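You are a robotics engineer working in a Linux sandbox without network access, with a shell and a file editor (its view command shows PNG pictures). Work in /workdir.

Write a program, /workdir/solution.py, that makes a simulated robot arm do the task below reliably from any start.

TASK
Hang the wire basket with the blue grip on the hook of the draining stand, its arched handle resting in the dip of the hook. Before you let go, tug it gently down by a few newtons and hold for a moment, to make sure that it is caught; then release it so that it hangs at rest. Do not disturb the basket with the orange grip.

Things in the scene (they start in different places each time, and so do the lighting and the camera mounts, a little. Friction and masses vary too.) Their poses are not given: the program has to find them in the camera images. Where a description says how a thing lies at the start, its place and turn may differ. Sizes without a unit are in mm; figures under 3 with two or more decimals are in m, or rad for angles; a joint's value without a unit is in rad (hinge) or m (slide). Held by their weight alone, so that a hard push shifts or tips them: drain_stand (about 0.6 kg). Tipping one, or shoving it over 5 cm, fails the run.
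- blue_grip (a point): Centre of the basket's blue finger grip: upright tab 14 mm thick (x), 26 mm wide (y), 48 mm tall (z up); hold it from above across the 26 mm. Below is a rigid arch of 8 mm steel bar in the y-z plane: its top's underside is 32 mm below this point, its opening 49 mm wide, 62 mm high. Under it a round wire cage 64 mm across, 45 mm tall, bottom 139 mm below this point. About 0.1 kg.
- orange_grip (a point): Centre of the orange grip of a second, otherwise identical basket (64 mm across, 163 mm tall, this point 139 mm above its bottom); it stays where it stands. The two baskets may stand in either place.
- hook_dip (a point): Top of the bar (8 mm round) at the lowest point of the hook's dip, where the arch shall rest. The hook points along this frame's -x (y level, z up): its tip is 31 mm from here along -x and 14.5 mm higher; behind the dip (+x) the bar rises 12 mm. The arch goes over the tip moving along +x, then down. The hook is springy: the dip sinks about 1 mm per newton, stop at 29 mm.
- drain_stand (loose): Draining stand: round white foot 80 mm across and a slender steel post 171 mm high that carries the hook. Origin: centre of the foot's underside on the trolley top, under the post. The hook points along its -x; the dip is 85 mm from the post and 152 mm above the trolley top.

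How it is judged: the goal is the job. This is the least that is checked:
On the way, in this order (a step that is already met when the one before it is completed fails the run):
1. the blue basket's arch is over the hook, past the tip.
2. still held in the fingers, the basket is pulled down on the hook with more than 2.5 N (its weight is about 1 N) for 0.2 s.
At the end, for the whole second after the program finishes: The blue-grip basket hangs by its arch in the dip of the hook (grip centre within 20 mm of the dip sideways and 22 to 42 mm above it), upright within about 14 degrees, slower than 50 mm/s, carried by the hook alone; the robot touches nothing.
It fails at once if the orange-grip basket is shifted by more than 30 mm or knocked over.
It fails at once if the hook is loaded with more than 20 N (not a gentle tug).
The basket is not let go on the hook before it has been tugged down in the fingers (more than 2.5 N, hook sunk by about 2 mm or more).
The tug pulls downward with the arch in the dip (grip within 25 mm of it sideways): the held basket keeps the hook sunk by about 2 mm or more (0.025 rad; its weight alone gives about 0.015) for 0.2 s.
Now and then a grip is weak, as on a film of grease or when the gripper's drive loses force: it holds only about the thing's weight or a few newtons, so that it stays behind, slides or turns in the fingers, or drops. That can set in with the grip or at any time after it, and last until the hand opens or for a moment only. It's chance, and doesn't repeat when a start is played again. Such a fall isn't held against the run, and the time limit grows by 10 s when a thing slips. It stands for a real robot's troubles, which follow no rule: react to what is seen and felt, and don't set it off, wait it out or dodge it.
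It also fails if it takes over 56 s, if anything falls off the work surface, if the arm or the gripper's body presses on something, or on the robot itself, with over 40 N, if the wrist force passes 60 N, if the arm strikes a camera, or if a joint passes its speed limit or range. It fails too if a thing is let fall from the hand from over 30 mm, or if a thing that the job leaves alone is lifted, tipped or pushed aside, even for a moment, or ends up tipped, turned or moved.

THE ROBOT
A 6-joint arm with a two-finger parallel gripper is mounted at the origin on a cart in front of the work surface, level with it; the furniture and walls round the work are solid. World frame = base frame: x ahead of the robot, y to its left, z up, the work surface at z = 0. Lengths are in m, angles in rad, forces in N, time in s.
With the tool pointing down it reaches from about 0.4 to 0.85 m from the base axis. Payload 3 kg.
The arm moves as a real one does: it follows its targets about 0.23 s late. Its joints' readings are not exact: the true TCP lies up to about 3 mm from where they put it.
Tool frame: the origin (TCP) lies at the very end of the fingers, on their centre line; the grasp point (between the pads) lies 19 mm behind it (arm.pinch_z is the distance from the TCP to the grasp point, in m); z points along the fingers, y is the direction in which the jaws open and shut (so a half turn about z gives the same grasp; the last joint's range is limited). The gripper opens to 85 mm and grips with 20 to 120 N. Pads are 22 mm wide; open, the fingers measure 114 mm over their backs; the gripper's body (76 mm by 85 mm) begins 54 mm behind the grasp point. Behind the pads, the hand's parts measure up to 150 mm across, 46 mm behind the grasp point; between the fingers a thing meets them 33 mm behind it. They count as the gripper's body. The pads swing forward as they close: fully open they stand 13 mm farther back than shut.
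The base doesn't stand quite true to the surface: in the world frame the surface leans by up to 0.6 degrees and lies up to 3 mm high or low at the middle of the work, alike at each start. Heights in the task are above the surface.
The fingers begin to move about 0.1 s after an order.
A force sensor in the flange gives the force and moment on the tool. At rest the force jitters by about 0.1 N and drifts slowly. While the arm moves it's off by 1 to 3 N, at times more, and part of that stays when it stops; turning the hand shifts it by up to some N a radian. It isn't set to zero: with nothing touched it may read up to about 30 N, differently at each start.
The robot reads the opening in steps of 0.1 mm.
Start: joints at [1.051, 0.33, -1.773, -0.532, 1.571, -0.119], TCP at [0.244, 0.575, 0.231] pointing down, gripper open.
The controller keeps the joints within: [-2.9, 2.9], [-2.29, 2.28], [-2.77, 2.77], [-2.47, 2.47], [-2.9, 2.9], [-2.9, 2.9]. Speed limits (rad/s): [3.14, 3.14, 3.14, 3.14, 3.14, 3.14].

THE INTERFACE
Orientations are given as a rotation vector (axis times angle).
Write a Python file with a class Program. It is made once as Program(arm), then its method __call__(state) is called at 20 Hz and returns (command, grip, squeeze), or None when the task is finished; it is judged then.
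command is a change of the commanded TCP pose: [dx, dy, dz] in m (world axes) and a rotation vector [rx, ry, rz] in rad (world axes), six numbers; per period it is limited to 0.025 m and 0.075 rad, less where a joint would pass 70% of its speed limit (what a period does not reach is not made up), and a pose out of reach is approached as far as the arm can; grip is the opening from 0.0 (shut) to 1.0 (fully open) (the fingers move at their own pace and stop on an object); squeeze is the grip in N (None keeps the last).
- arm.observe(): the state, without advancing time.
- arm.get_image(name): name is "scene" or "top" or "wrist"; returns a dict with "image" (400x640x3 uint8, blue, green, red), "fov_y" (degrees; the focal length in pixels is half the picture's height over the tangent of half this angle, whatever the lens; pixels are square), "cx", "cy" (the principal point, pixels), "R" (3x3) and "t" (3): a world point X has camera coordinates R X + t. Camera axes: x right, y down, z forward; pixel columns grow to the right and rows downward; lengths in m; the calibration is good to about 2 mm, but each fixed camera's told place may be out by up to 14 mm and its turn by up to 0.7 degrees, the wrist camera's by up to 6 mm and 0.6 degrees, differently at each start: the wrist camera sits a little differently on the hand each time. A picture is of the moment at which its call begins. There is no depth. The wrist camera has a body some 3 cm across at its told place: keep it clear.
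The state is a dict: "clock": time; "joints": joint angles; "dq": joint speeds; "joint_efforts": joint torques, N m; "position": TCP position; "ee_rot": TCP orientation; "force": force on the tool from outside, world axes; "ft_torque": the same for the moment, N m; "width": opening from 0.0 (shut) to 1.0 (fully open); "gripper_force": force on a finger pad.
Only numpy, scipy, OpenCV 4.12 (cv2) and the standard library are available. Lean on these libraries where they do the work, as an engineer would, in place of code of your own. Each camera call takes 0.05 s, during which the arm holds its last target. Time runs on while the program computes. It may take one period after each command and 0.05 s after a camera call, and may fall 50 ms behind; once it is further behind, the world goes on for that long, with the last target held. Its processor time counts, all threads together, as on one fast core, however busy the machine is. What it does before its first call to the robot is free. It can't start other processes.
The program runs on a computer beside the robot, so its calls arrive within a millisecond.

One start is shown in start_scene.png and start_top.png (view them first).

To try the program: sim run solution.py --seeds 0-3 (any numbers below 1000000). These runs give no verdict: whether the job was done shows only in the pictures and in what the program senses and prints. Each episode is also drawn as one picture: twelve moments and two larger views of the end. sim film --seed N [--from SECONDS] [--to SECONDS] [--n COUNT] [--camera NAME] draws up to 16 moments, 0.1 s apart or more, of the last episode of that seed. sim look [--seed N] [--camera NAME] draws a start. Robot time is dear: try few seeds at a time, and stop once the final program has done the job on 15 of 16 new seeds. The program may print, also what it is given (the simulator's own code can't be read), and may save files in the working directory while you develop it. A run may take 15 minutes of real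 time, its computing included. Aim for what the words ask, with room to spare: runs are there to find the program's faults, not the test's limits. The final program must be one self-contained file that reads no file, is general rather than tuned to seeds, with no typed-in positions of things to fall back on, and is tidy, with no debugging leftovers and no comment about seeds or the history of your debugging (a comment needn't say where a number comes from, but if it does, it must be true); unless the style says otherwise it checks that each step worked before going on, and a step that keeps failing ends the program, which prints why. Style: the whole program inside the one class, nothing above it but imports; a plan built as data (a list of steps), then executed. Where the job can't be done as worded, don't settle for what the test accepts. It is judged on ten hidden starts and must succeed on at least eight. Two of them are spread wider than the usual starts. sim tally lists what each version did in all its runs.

View /workdir/start_scene.png

View /workdir/start_top.png

```bash
cd /workdir; ls -la; sim --help; sim run --help; sim look --help; sim film --help; nproc; python3 -V
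```

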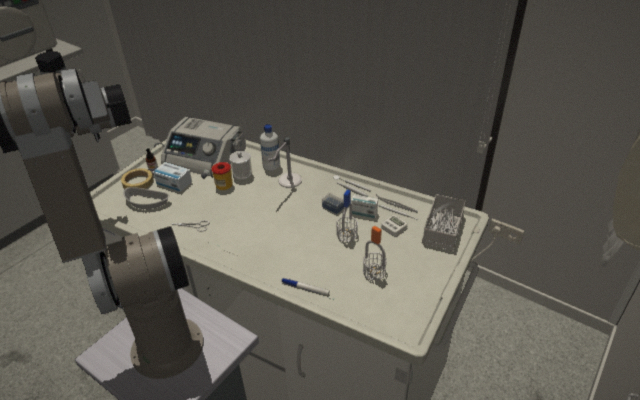

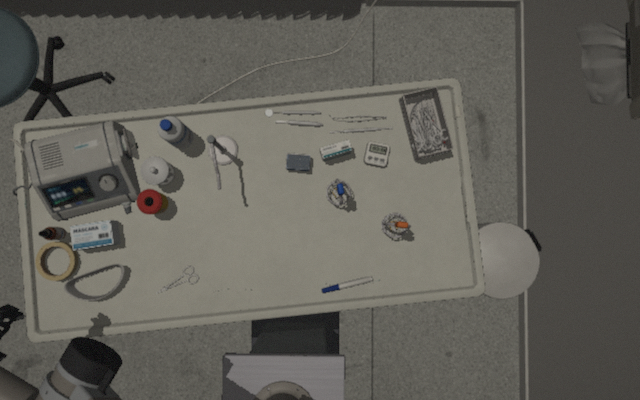

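```text
total 780
drwxr-xr-x  3 agent agent   4096 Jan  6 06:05 .
drwxr-xr-x 23 root  root    4096 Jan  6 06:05 ..
drwxr-xr-x  2 agent agent   4096 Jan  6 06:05 pics
-rw-r--r--  1 agent agent 401972 Jan  1  1970 start_scene.png
-rw-r--r--  1 agent agent 378473 Jan  1  1970 start_top.png
usage: sim [-h] {run,look,film,tally} ...

positional arguments:
  {run,look,film,tally}

options:
  -h, --help            show this help message and exit
usage: sim run [-h] [--seeds SEEDS] [--film] program

positional arguments:
  program

options:
  -h, --help     show this help message and exit
  --seeds SEEDS
  --film
usage: sim look [-h] [--seed SEED] [--camera CAMERA]

options:
  -h, --help       show this help message and exit
  --seed SEED
  --camera CAMERA
usage: sim film [-h] [--seed SEED] [--from START] [--to STOP] [--n N]
                [--camera CAMERA]

options:
  -h, --help       show this help message and exit
  --seed SEED
  --from START
  --to STOP
  --n N
  --camera CAMERA
4
Python 3.13.15
```

```bash
cd /workdir; for s in 0 1 2 3 4 5; do sim look --seed $s --camera top; done; sim look --seed 0 --camera wrist; sim look --seed 1; ls pics; sim tally; python3 -c "import cv2,scipy,numpy;print(cv2.__version__,scipy.__version__,numpy.__version__)"
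```

```text
picture: /workdir/pics/look_1.png
picture: /workdir/pics/look_2.png
picture: /workdir/pics/look_3.png
picture: /workdir/pics/look_4.png
picture: /workdir/pics/look_5.png
picture: /workdir/pics/look_6.png
picture: /workdir/pics/look_7.png
picture: /workdir/pics/look_8.png
look_1.png
look_2.png
look_3.png
look_4.png
look_5.png
look_6.png
look_7.png
look_8.png
no runs yet
4.12.0 1.16.1 2.3.5
```

```bash
cd /workdir; python3 -c "
import cv2,numpy as np
im=[cv2.imread(f'pics/look_{i}.png') for i in range(1,9)]
print([i.shape for i in im])
cv2.imwrite('m.png',np.vstack([np.hstack(im[i:i+2]) for i in (0,2,4,6)]))"
```

View /workdir/m.png

```text
[(400, 640, 3), (400, 640, 3), (400, 640, 3), (400, 640, 3), (400, 640, 3), (400, 640, 3), (400, 640, 3), (400, 640, 3)]
```

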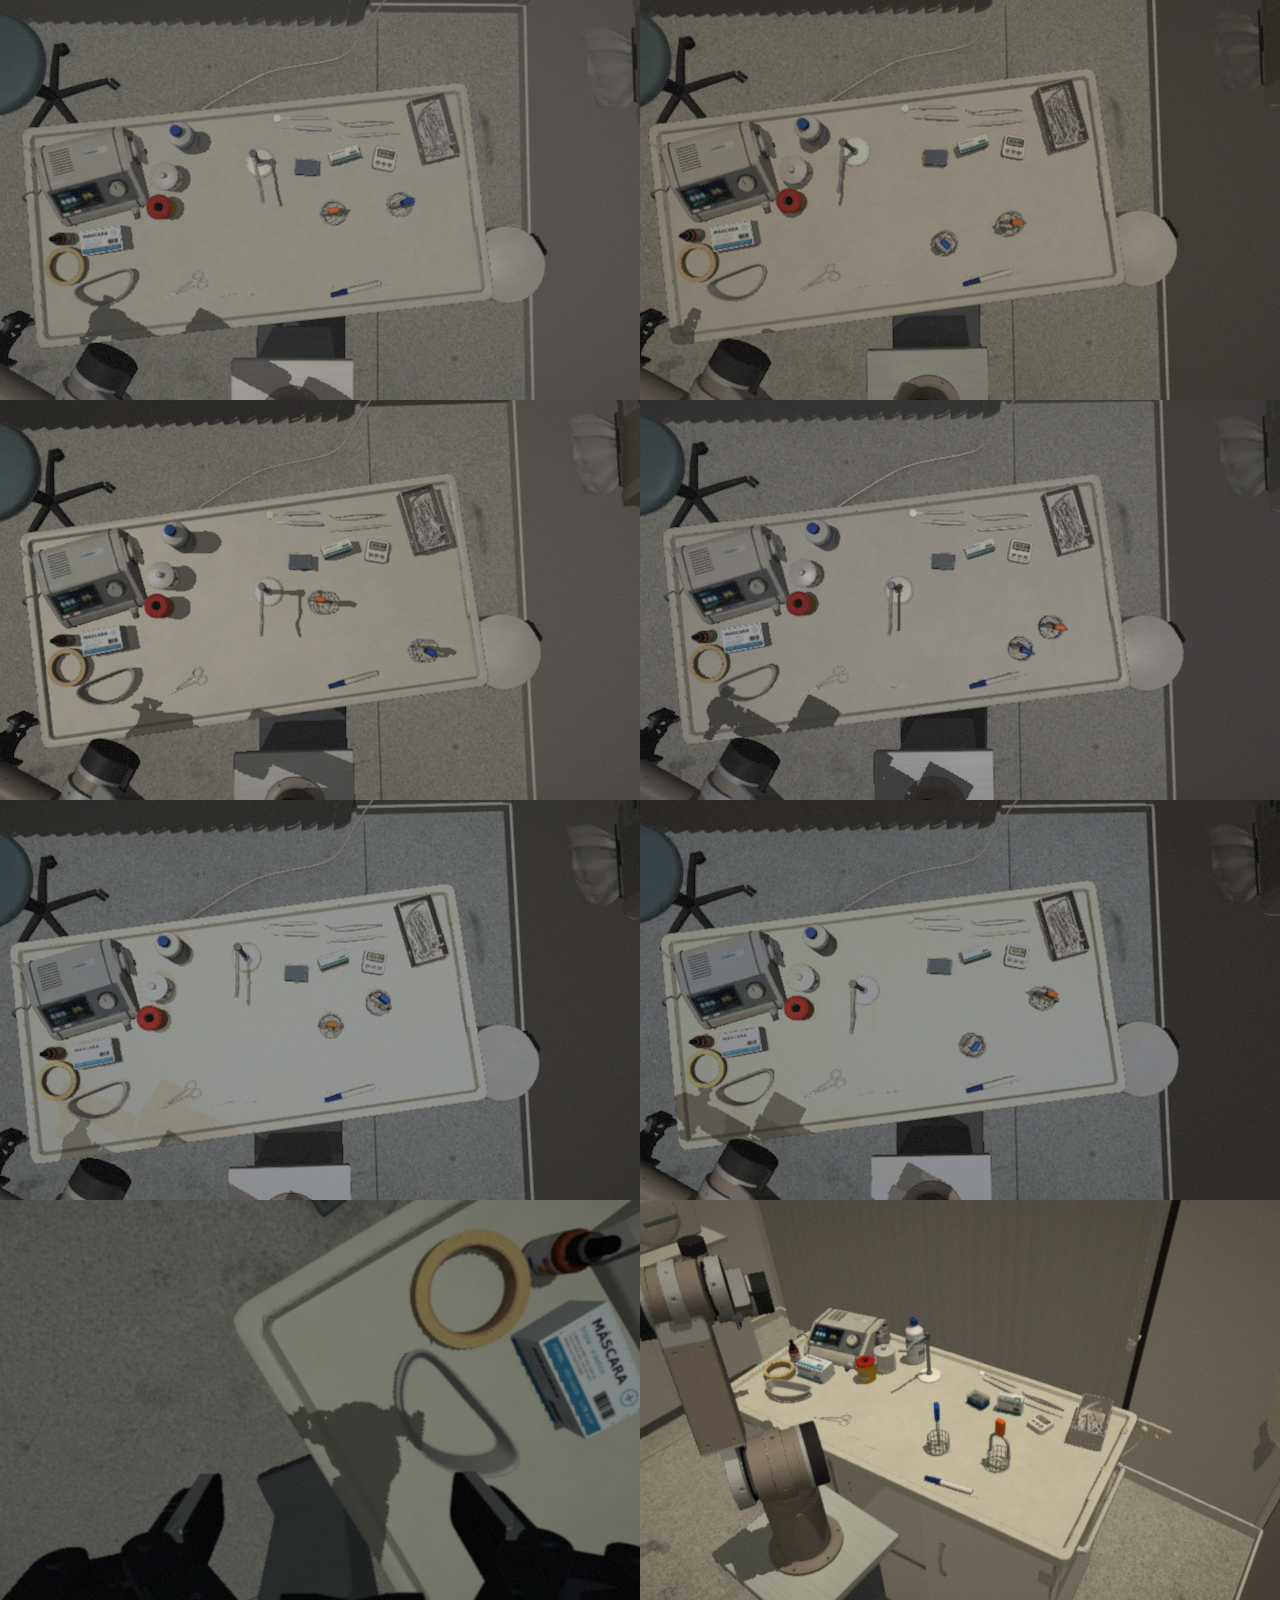

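```bash
cd /workdir; mkdir -p d; cat > probe.py <<'E'
import numpy as np, pickle, time
from scipy.spatial.transform import Rotation as Ro
class Program:
    def __init__(s,arm):
        s.arm=arm
    def __call__(s,st):
        np.set_printoptions(precision=4,suppress=True)
        print(st, s.arm.pinch_z, [a for a in dir(s.arm) if a[0]!='_'])
        d={}
        for n in ('scene','top','wrist'):
            c=s.arm.get_image(n); d[n]=c
            print(n,{k:v for k,v in c.items() if k!='image'}, -np.array(c['R']).T@c['t'])
        Rt=Ro.from_rotvec(st['ee_rot']).as_matrix()
        print(Rt, Rt.T@np.array(c['R']).T, Rt.T@(-np.array(c['R']).T@c['t']-st['position']))
        pickle.dump(d,open(f'd/start_{time.time():.2f}.pkl','wb'))
        return None
E
sim run probe.py --seeds 0-1; ls d
```

```text
seed 0: ran (1.45 s)
  peaks (forces smoothed over 0.04 s; joint_speed as a share of its limit): {'wrist_N': 0.02, 'joint_speed': 0.0}
  printed:
    {'clock': 0.0, 'joints': array([ 1.0509,  0.3304, -1.7733, -0.5317,  1.5708, -0.119 ]), 'dq': array([ 0.0012, -0.0009, -0.0019, -0.0008, -0.002 , -0.0002]), 'joint_efforts': array([  0.1805, -49.1937,  23.0177,  -5.6577,   0.0056,   0.0053]), 'position': array([0.2438, 0.5752, 0.2307]), 'ee_rot': array([ 2.6188,  1.7344, -0.0017]), 'force': array([  4.3104,   7.6537, -12.7796]), 'ft_torque': array([ 0.1816, -0.2446, -0.0838]), 'gripper_force': 0.0, 'width': 0.9998126463700234} 0.0187 ['PlanningError', 'get_image', 'observe', 'pinch_z']
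    scene {'fov_y': 41.89184157176705, 'cx': 330.3197716760719, 'cy': 194.81836060765525, 'R': array([[ 0.576 , -0.817 , -0.0258],
           [-0.5332, -0.3516, -0.7695],
           [ 0.6196,  0.457 , -0.6382]]), 't': array([-0.3806,  0.3414,  1.2613])} [-0.3802 -0.7674  1.0578]
    top {'fov_y': 41.00755631880564, 'cx': 316.9404113018695, 'cy': 201.02594395925624, 'R': array([[-0.003 , -1.    ,  0.0068],
           [-0.9977,  0.0025, -0.068 ],
           [ 0.068 , -0.007 , -0.9977]]), 't': array([-0.059 ,  0.5721,  1.3932])} [ 0.4758 -0.0508  1.4292]
    wrist {'fov_y': 55.40685703168598, 'cx': 320.17637001871043, 'cy': 200.37862550958684, 'R': array([[ 0.9207, -0.3903, -0.0004],
           [-0.3751, -0.8849,  0.2762],
           [-0.1081, -0.2542, -0.9611]]), 't': array([0.0049, 0.5642, 0.5508])} [0.2666 0.6412 0.3735]
    [[ 0.3902  0.9207 -0.0006]
     [ 0.9207 -0.3902 -0.001 ]
     [-0.0012 -0.0001 -1.    ]] [[-0.0001 -0.9614 -0.2751]
     [ 1.     -0.     -0.0002]
     [ 0.0002 -0.2751  0.9614]] [ 0.0695 -0.0048 -0.1429]
seed 1: ran (1.45 s)
  peaks (forces smoothed over 0.04 s; joint_speed as a share of its limit): {'wrist_N': 0.02, 'joint_speed': 0.0}
  printed:
    {'clock': 0.0, 'joints': array([ 1.0509,  0.3304, -1.7733, -0.5317,  1.5708, -0.119 ]), 'dq': array([-0.0007,  0.0004, -0.0015,  0.0002,  0.0032,  0.0021]), 'joint_efforts': array([  0.1834, -49.211 ,  23.0243,  -5.6557,   0.0202,   0.0123]), 'position': array([0.2438, 0.5752, 0.2307]), 'ee_rot': array([ 2.6188,  1.7343, -0.0017]), 'force': array([ 0.9654, -7.7463, -3.3075]), 'ft_torque': array([-0.0682,  0.0394, -0.0896]), 'gripper_force': 0.0, 'width': 0.9998126463700234} 0.0187 ['PlanningError', 'get_image', 'observe', 'pinch_z']
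    scene {'fov_y': 41.89184157176705, 'cx': 330.3197716760719, 'cy': 194.81836060765525, 'R': array([[ 0.5914, -0.8064,  0.0008],
           [-0.5082, -0.3735, -0.7761],
           [ 0.6261,  0.4585, -0.6307]]), 't': array([-0.3898,  0.3549,  1.2321])} [-0.3606 -0.7467  1.0527]
    top {'fov_y': 41.00755631880564, 'cx': 316.9404113018695, 'cy': 201.02594395925624, 'R': array([[-0.019 , -0.9998,  0.0063],
           [-0.9988,  0.0187, -0.0443],
           [ 0.0442, -0.0072, -0.999 ]]), 't': array([-0.0586,  0.5291,  1.396 ])} [ 0.4657 -0.0585  1.4184]
    wrist {'fov_y': 55.40685703168598, 'cx': 320.17637001871043, 'cy': 200.37862550958684, 'R': array([[ 0.9207, -0.3903, -0.0004],
           [-0.3751, -0.8849,  0.2762],
           [-0.1081, -0.2542, -0.9611]]), 't': array([0.0049, 0.5642, 0.5508])} [0.2666 0.6412 0.3735]
    [[ 0.3903  0.9207 -0.0006]
     [ 0.9207 -0.3903 -0.001 ]
     [-0.0012 -0.0001 -1.    ]] [[-0.0001 -0.9614 -0.2751]
     [ 1.     -0.     -0.0002]
     [ 0.0002 -0.2751  0.9614]] [ 0.0695 -0.0048 -0.1429]
2 run
start_1799215645.55.pkl
start_1799215646.64.pkl
```

```bash
cd /workdir; for s in 0 1 2 3 4 5; do sim look --seed $s --camera scene; done >/dev/null; python3 -c "
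import cv2,numpy as np
rows=[]
for i in range(6):
  a=cv2.imread(f'pics/look_{i+1}.png')[110:270,170:470];b=cv2.imread(f'pics/look_{i+9}.png')[120:280,200:450]
  rows.append(cv2.resize(np.hstack([a,b]),None,fx=3,fy=3,interpolation=cv2.INTER_CUBIC))
cv2.imwrite('m.png',np.vstack(rows[:3]));cv2.imwrite('m2.png',np.vstack(rows[3:]))"
```

View /workdir/m.png

View /workdir/m2.png

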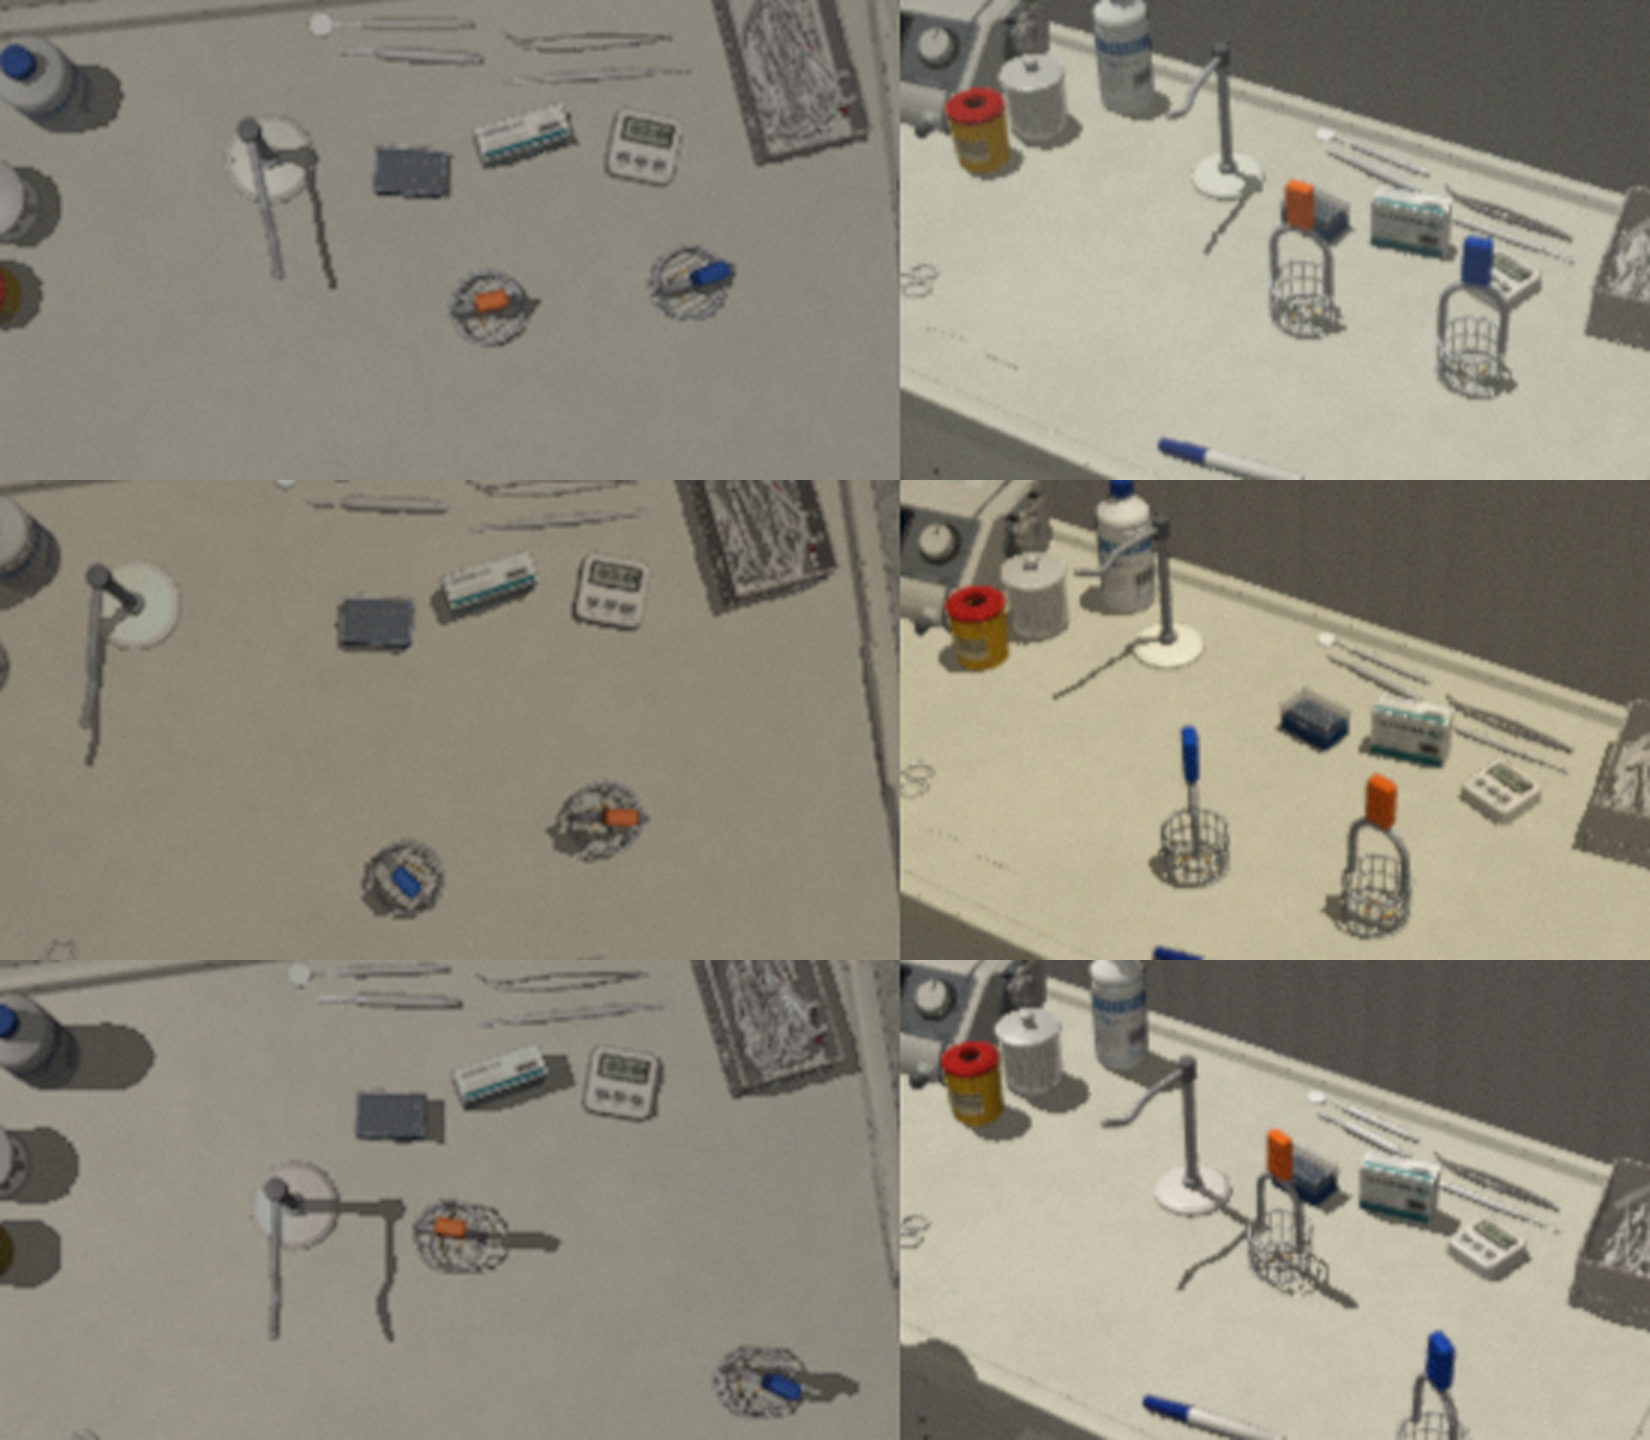

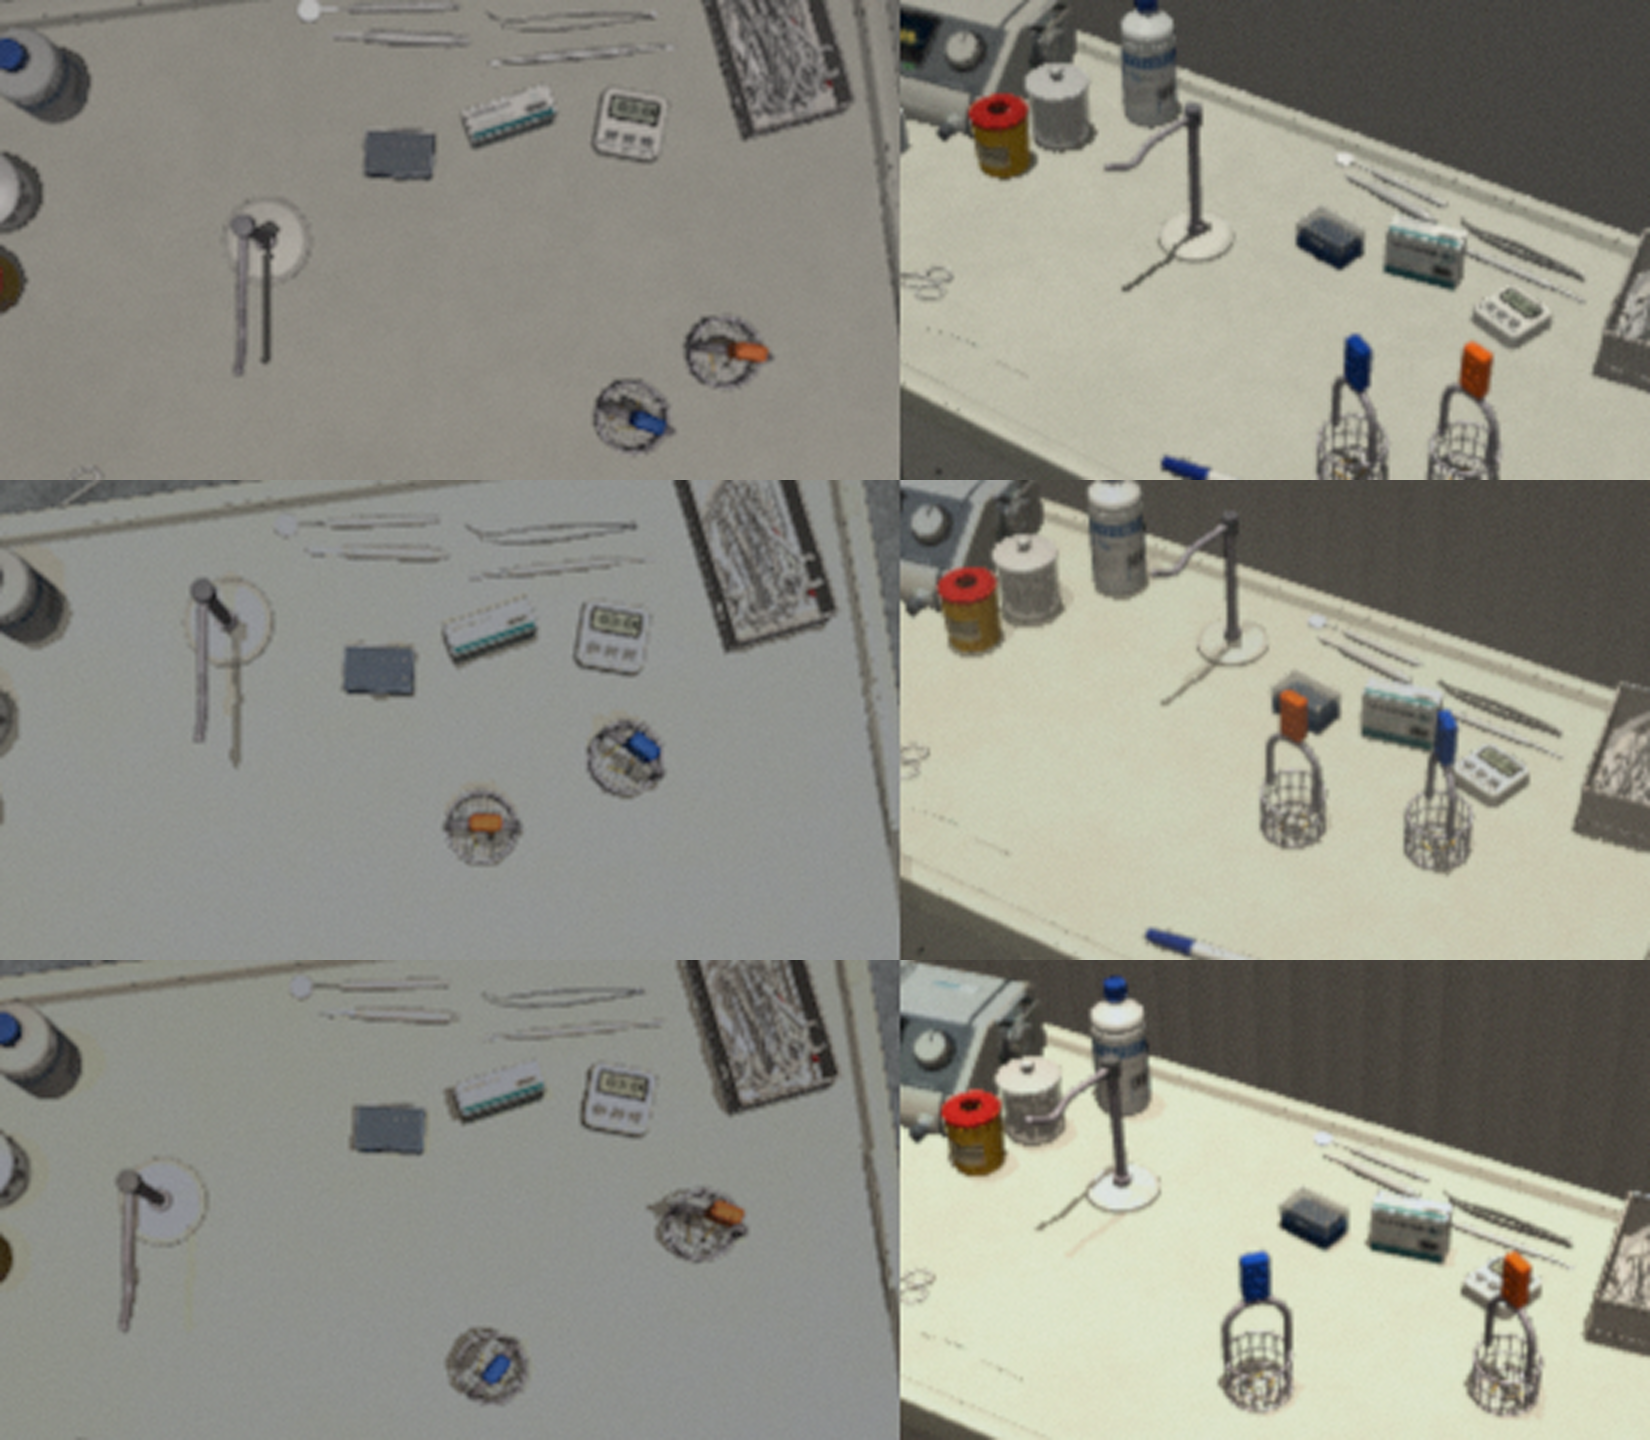

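```bash
cd /workdir; sed -i '/print(/d' probe.py; sim run probe.py --seeds 2-11 | tail -3; ls d
cat > c1.py <<'E'
import numpy as np,cv2,pickle,glob
def ray(c,uv):
    f=200/np.tan(np.radians(c['fov_y'])/2)
    d=c['R'].T@np.array([(uv[0]-c['cx'])/f,(uv[1]-c['cy'])/f,1]);return -c['R'].T@c['t'],d/np.linalg.norm(d)
def at(c,uv,z):
    o,d=ray(c,uv);return o+d*(z-o[2])/d[2]
np.set_printoptions(precision=3,suppress=True)
for i,f in enumerate(sorted(glob.glob('d/start*'))):
    d=pickle.load(open(f,'rb'));print(i)
    for col,(lo,hi) in dict(b=(100,125),o=(5,17)).items():
      for n in('top','scene'):
        c=d[n];h=cv2.cvtColor(c['image'],cv2.COLOR_BGR2HSV)
        m=cv2.inRange(h,(lo,130,45),(hi,255,255))
        k,l,s,ce=cv2.connectedComponentsWithStats(m)
        print('  ',col,n,*[f"{at(c,ce[j],.145)[:2]}a{s[j,4]}:{s[j,2]}x{s[j,3]}{np.median(h[l==j],0).astype(int)}" for j in range(1,k) if s[j,4]>14])
E
python3 c1.py
```

```text
seed 11: ran (1.45 s)
  peaks (forces smoothed over 0.04 s; joint_speed as a share of its limit): {'wrist_N': 0.02, 'joint_speed': 0.0}
10 run
start_1799215645.55.pkl
start_1799215646.64.pkl
start_1799215744.36.pkl
start_1799215745.42.pkl
start_1799215746.33.pkl
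start_1799215746.94.pkl
start_1799215758.62.pkl
start_1799215761.84.pkl
start_1799215761.88.pkl
start_1799215762.94.pkl
start_1799215769.44.pkl
start_1799215771.18.pkl
0
   b top [0.715 0.299]a78:11x10[110 148  93] [ 0.421 -0.037]a50:9x10[109 167 110] [ 0.33  -0.099]a58:16x8[112 158  74]
   b scene [0.741 0.297]a43:7x7[110 185  81] [0.526 0.509]a18:9x5[101 168  49] [ 0.433 -0.053]a70:5x17[110 208  86] [ 0.241 -0.199]a53:15x8[113 190  86]
   o top [0.528 0.307]a28:6x20[ 10 165  78] [ 0.469 -0.208]a62:13x6[ 10 178 141] [0.454 0.561]a35:7x11[  8 145  60]
   o scene [0.39  0.476]a29:9x5[  9 180  64] [0.469 0.242]a33:19x9[ 11 219 106] [ 0.481 -0.224]a147:10x18[ 11 225 118]
1
   b top [0.736 0.283]a81:10x11[111 153 101] [ 0.563 -0.275]a61:12x7[110 176 107] [ 0.345 -0.111]a63:16x8[113 159  81]
   b scene [0.746 0.297]a32:7x6[112 156  93] [ 0.567 -0.273]a60:9x10[111 141  94] [ 0.539 -0.286]a19:8x4[112 133  85] [ 0.236 -0.201]a18:12x4[114 136 116]
   o top [0.545 0.295]a28:10x21[  9 160  78] [ 0.542 -0.099]a61:11x7[ 11 175 152]
   o scene [0.466 0.243]a30:18x7[ 11 160 103] [ 0.535 -0.102]a125:9x16[ 10 171 121]
2
   b top [0.726 0.273]a76:10x10[111 158 102] [ 0.419 -0.245]a57:12x8[110 160 106] [ 0.339 -0.128]a61:16x7[113 164  82]
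   b scene [0.724 0.291]a43:7x7[111 190  84] [0.508 0.493]a17:8x5[101 163  51] [ 0.413 -0.232]a111:8x18[110 210  63] [ 0.232 -0.2  ]a54:14x8[113 190  96]
   o top [0.552 0.281]a16:6x11[  8 169  82] [ 0.475 -0.328]a65:13x7[ 10 174 144] [0.463 0.534]a25:5x12[  9 142  57]
   o scene [0.372 0.462]a24:8x5[ 10 179  54] [0.451 0.236]a24:18x6[ 11 211  82] [ 0.469 -0.313]a148:10x19[ 10 224 107]
3
   b top [0.739 0.289]a78:11x10[110 156 102] [ 0.417 -0.343]a62:13x9[110 170 103] [ 0.347 -0.112]a60:16x8[113 161  79]
   b scene [0.734 0.311]a42:7x7[111 190  85] [ 0.399 -0.333]a122:8x19[111 210  81] [ 0.228 -0.189]a51:14x7[113 193 107]
   o top [ 0.555 -0.078]a57:10x7[ 11 177 148] [0.538 0.298]a16:8x13[ 10 153  59]
   o scene [0.377 0.494]a17:8x4[  9 188  57] [0.457 0.256]a25:19x6[ 14 213  95] [ 0.535 -0.071]a114:8x17[ 11 223 118]
4
   b top [0.716 0.283]a85:11x11[111 158 115] [ 0.558 -0.239]a65:11x10[109 168 119] [ 0.33  -0.108]a62:16x8[113 168  90]
   b scene [0.72  0.297]a38:7x7[111 156  96] [ 0.573 -0.232]a38:6x11[111 162 135] [ 0.228 -0.193]a35:14x5[114 144 112]
   o top [ 0.503 -0.111]a52:10x7[ 14 166 140] [0.462 0.545]a29:7x11[  8 143  61]
   o scene [0.37  0.478]a21:9x4[  9 154  73] [0.449 0.244]a30:18x8[ 11 172  98] [ 0.501 -0.113]a123:9x17[ 10 167 106]
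5
   b top [0.726 0.279]a77:11x10[110 153 108] [ 0.438 -0.117]a46:9x9[110 165 124] [ 0.337 -0.114]a60:16x8[113 160  86]
   b scene [0.72  0.286]a47:7x8[110 189  95] [ 0.431 -0.122]a124:9x16[110 215  79] [ 0.232 -0.201]a51:14x6[113 195 118]
   o top [ 0.559 -0.306]a73:13x9[ 12 167 122] [0.526 0.291]a15:7x11[ 10 169  64] [0.465 0.543]a40:9x12[  8 153  63]
   o scene [0.371 0.463]a32:9x6[  8 189  69] [0.452 0.232]a26:18x6[ 13 219  90] [ 0.558 -0.307]a140:9x19[ 10 224 101]
6
   b top [0.723 0.281]a67:10x9[112 145 104] [ 0.4   -0.386]a33:6x9[112 138 114]
   b scene [0.749 0.318]a44:8x8[112 177  93] [ 0.426 -0.355]a37:6x8[112 168 159] [ 0.248 -0.183]a37:14x6[115 147 121]
   o top [ 0.523 -0.106]a35:9x5[ 14 136 125]
   o scene [0.39  0.497]a26:8x5[  8 188  59] [0.47  0.261]a24:18x6[ 14 208 103] [ 0.533 -0.085]a122:9x16[ 10 177 127]
7
   b top [0.726 0.284]a82:10x11[111 158  95] [ 0.608 -0.156]a56:11x10[110 175 107] [ 0.343 -0.117]a62:16x7[113 169  74]
   b scene [0.727 0.289]a42:7x7[111 154 110] [ 0.594 -0.156]a82:8x14[112 146  83] [ 0.224 -0.201]a37:14x6[114 148 123]
   o top [0.55 0.29]a16:6x13[  8 167  62] [ 0.53  -0.266]a68:13x8[ 13 169 125] [0.463 0.544]a24:7x12[  8 151  52]
   o scene [0.376 0.468]a23:8x4[  9 150  75] [0.448 0.234]a27:17x6[ 13 164  92] [ 0.512 -0.267]a138:9x17[ 10 178 113]
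8
   b top [0.728 0.277]a79:10x10[110 150 108] [ 0.43  -0.246]a59:9x10[109 162 109] [ 0.336 -0.121]a59:16x8[112 158  87]
   b scene [0.753 0.288]a30:7x6[111 150 111] [ 0.461 -0.233]a27:9x4[111 156 147] [ 0.249 -0.204]a23:14x5[114 139 120]
   o top [ 0.547 -0.127]a54:11x7[ 14 165 138] [0.463 0.543]a40:9x11[  8 145  60]
   o scene [0.394 0.461]a25:9x5[  8 155  82] [0.473 0.231]a33:18x6[ 12 180 112] [ 0.561 -0.126]a129:9x17[ 10 182 127]
9
   b top [0.742 0.288]a77:11x11[111 158 106] [ 0.494 -0.028]a47:9x9[110 163 111] [ 0.35  -0.109]a61:16x7[113 164  83]
   b scene [0.746 0.316]a50:8x7[111 191  97] [ 0.481 -0.019]a54:4x17[111 205  70] [ 0.233 -0.186]a52:15x7[113 196 108]
   o top [ 0.59  -0.265]a61:11x9[ 13 165 135] [0.48  0.552]a22:7x11[  9 152  57]
   o scene [0.386 0.497]a25:9x5[  8 180  61] [0.466 0.255]a16:13x5[ 14 217  96] [ 0.577 -0.259]a135:10x16[ 11 223 110]
10
   b top [ 0.461 -0.253]a19:8x5[110 133 125]
   b scene [0.764 0.316]a24:6x6[112 142 101] [ 0.487 -0.237]a46:8x6[111 152 124] [ 0.464 -0.252]a34:7x7[111 135 101]
   o top [ 0.492 -0.112]a51:10x6[ 10 155 156]
   o scene [0.403 0.495]a19:8x4[  9 142  81] [0.479 0.258]a36:19x7[ 11 169 122] [ 0.508 -0.105]a135:9x17[ 10 179 141]
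11
   b top [0.708 0.282]a79:10x10[111 155  97] [ 0.497 -0.292]a77:8x11[110 176 109] [ 0.321 -0.118]a62:16x8[113 167  80]
   b scene [0.705 0.277]a44:7x7[111 192  71] [ 0.49  -0.298]a105:9x17[111 213  81] [ 0.217 -0.206]a53:14x8[114 185  71]
   o top [0.508 0.29 ]a15:6x12[ 10 156  56] [ 0.465 -0.106]a55:11x7[ 10 178 136]
   o scene [0.438 0.227]a28:19x8[ 13 218  88] [ 0.457 -0.115]a122:8x18[ 10 224  96]
```

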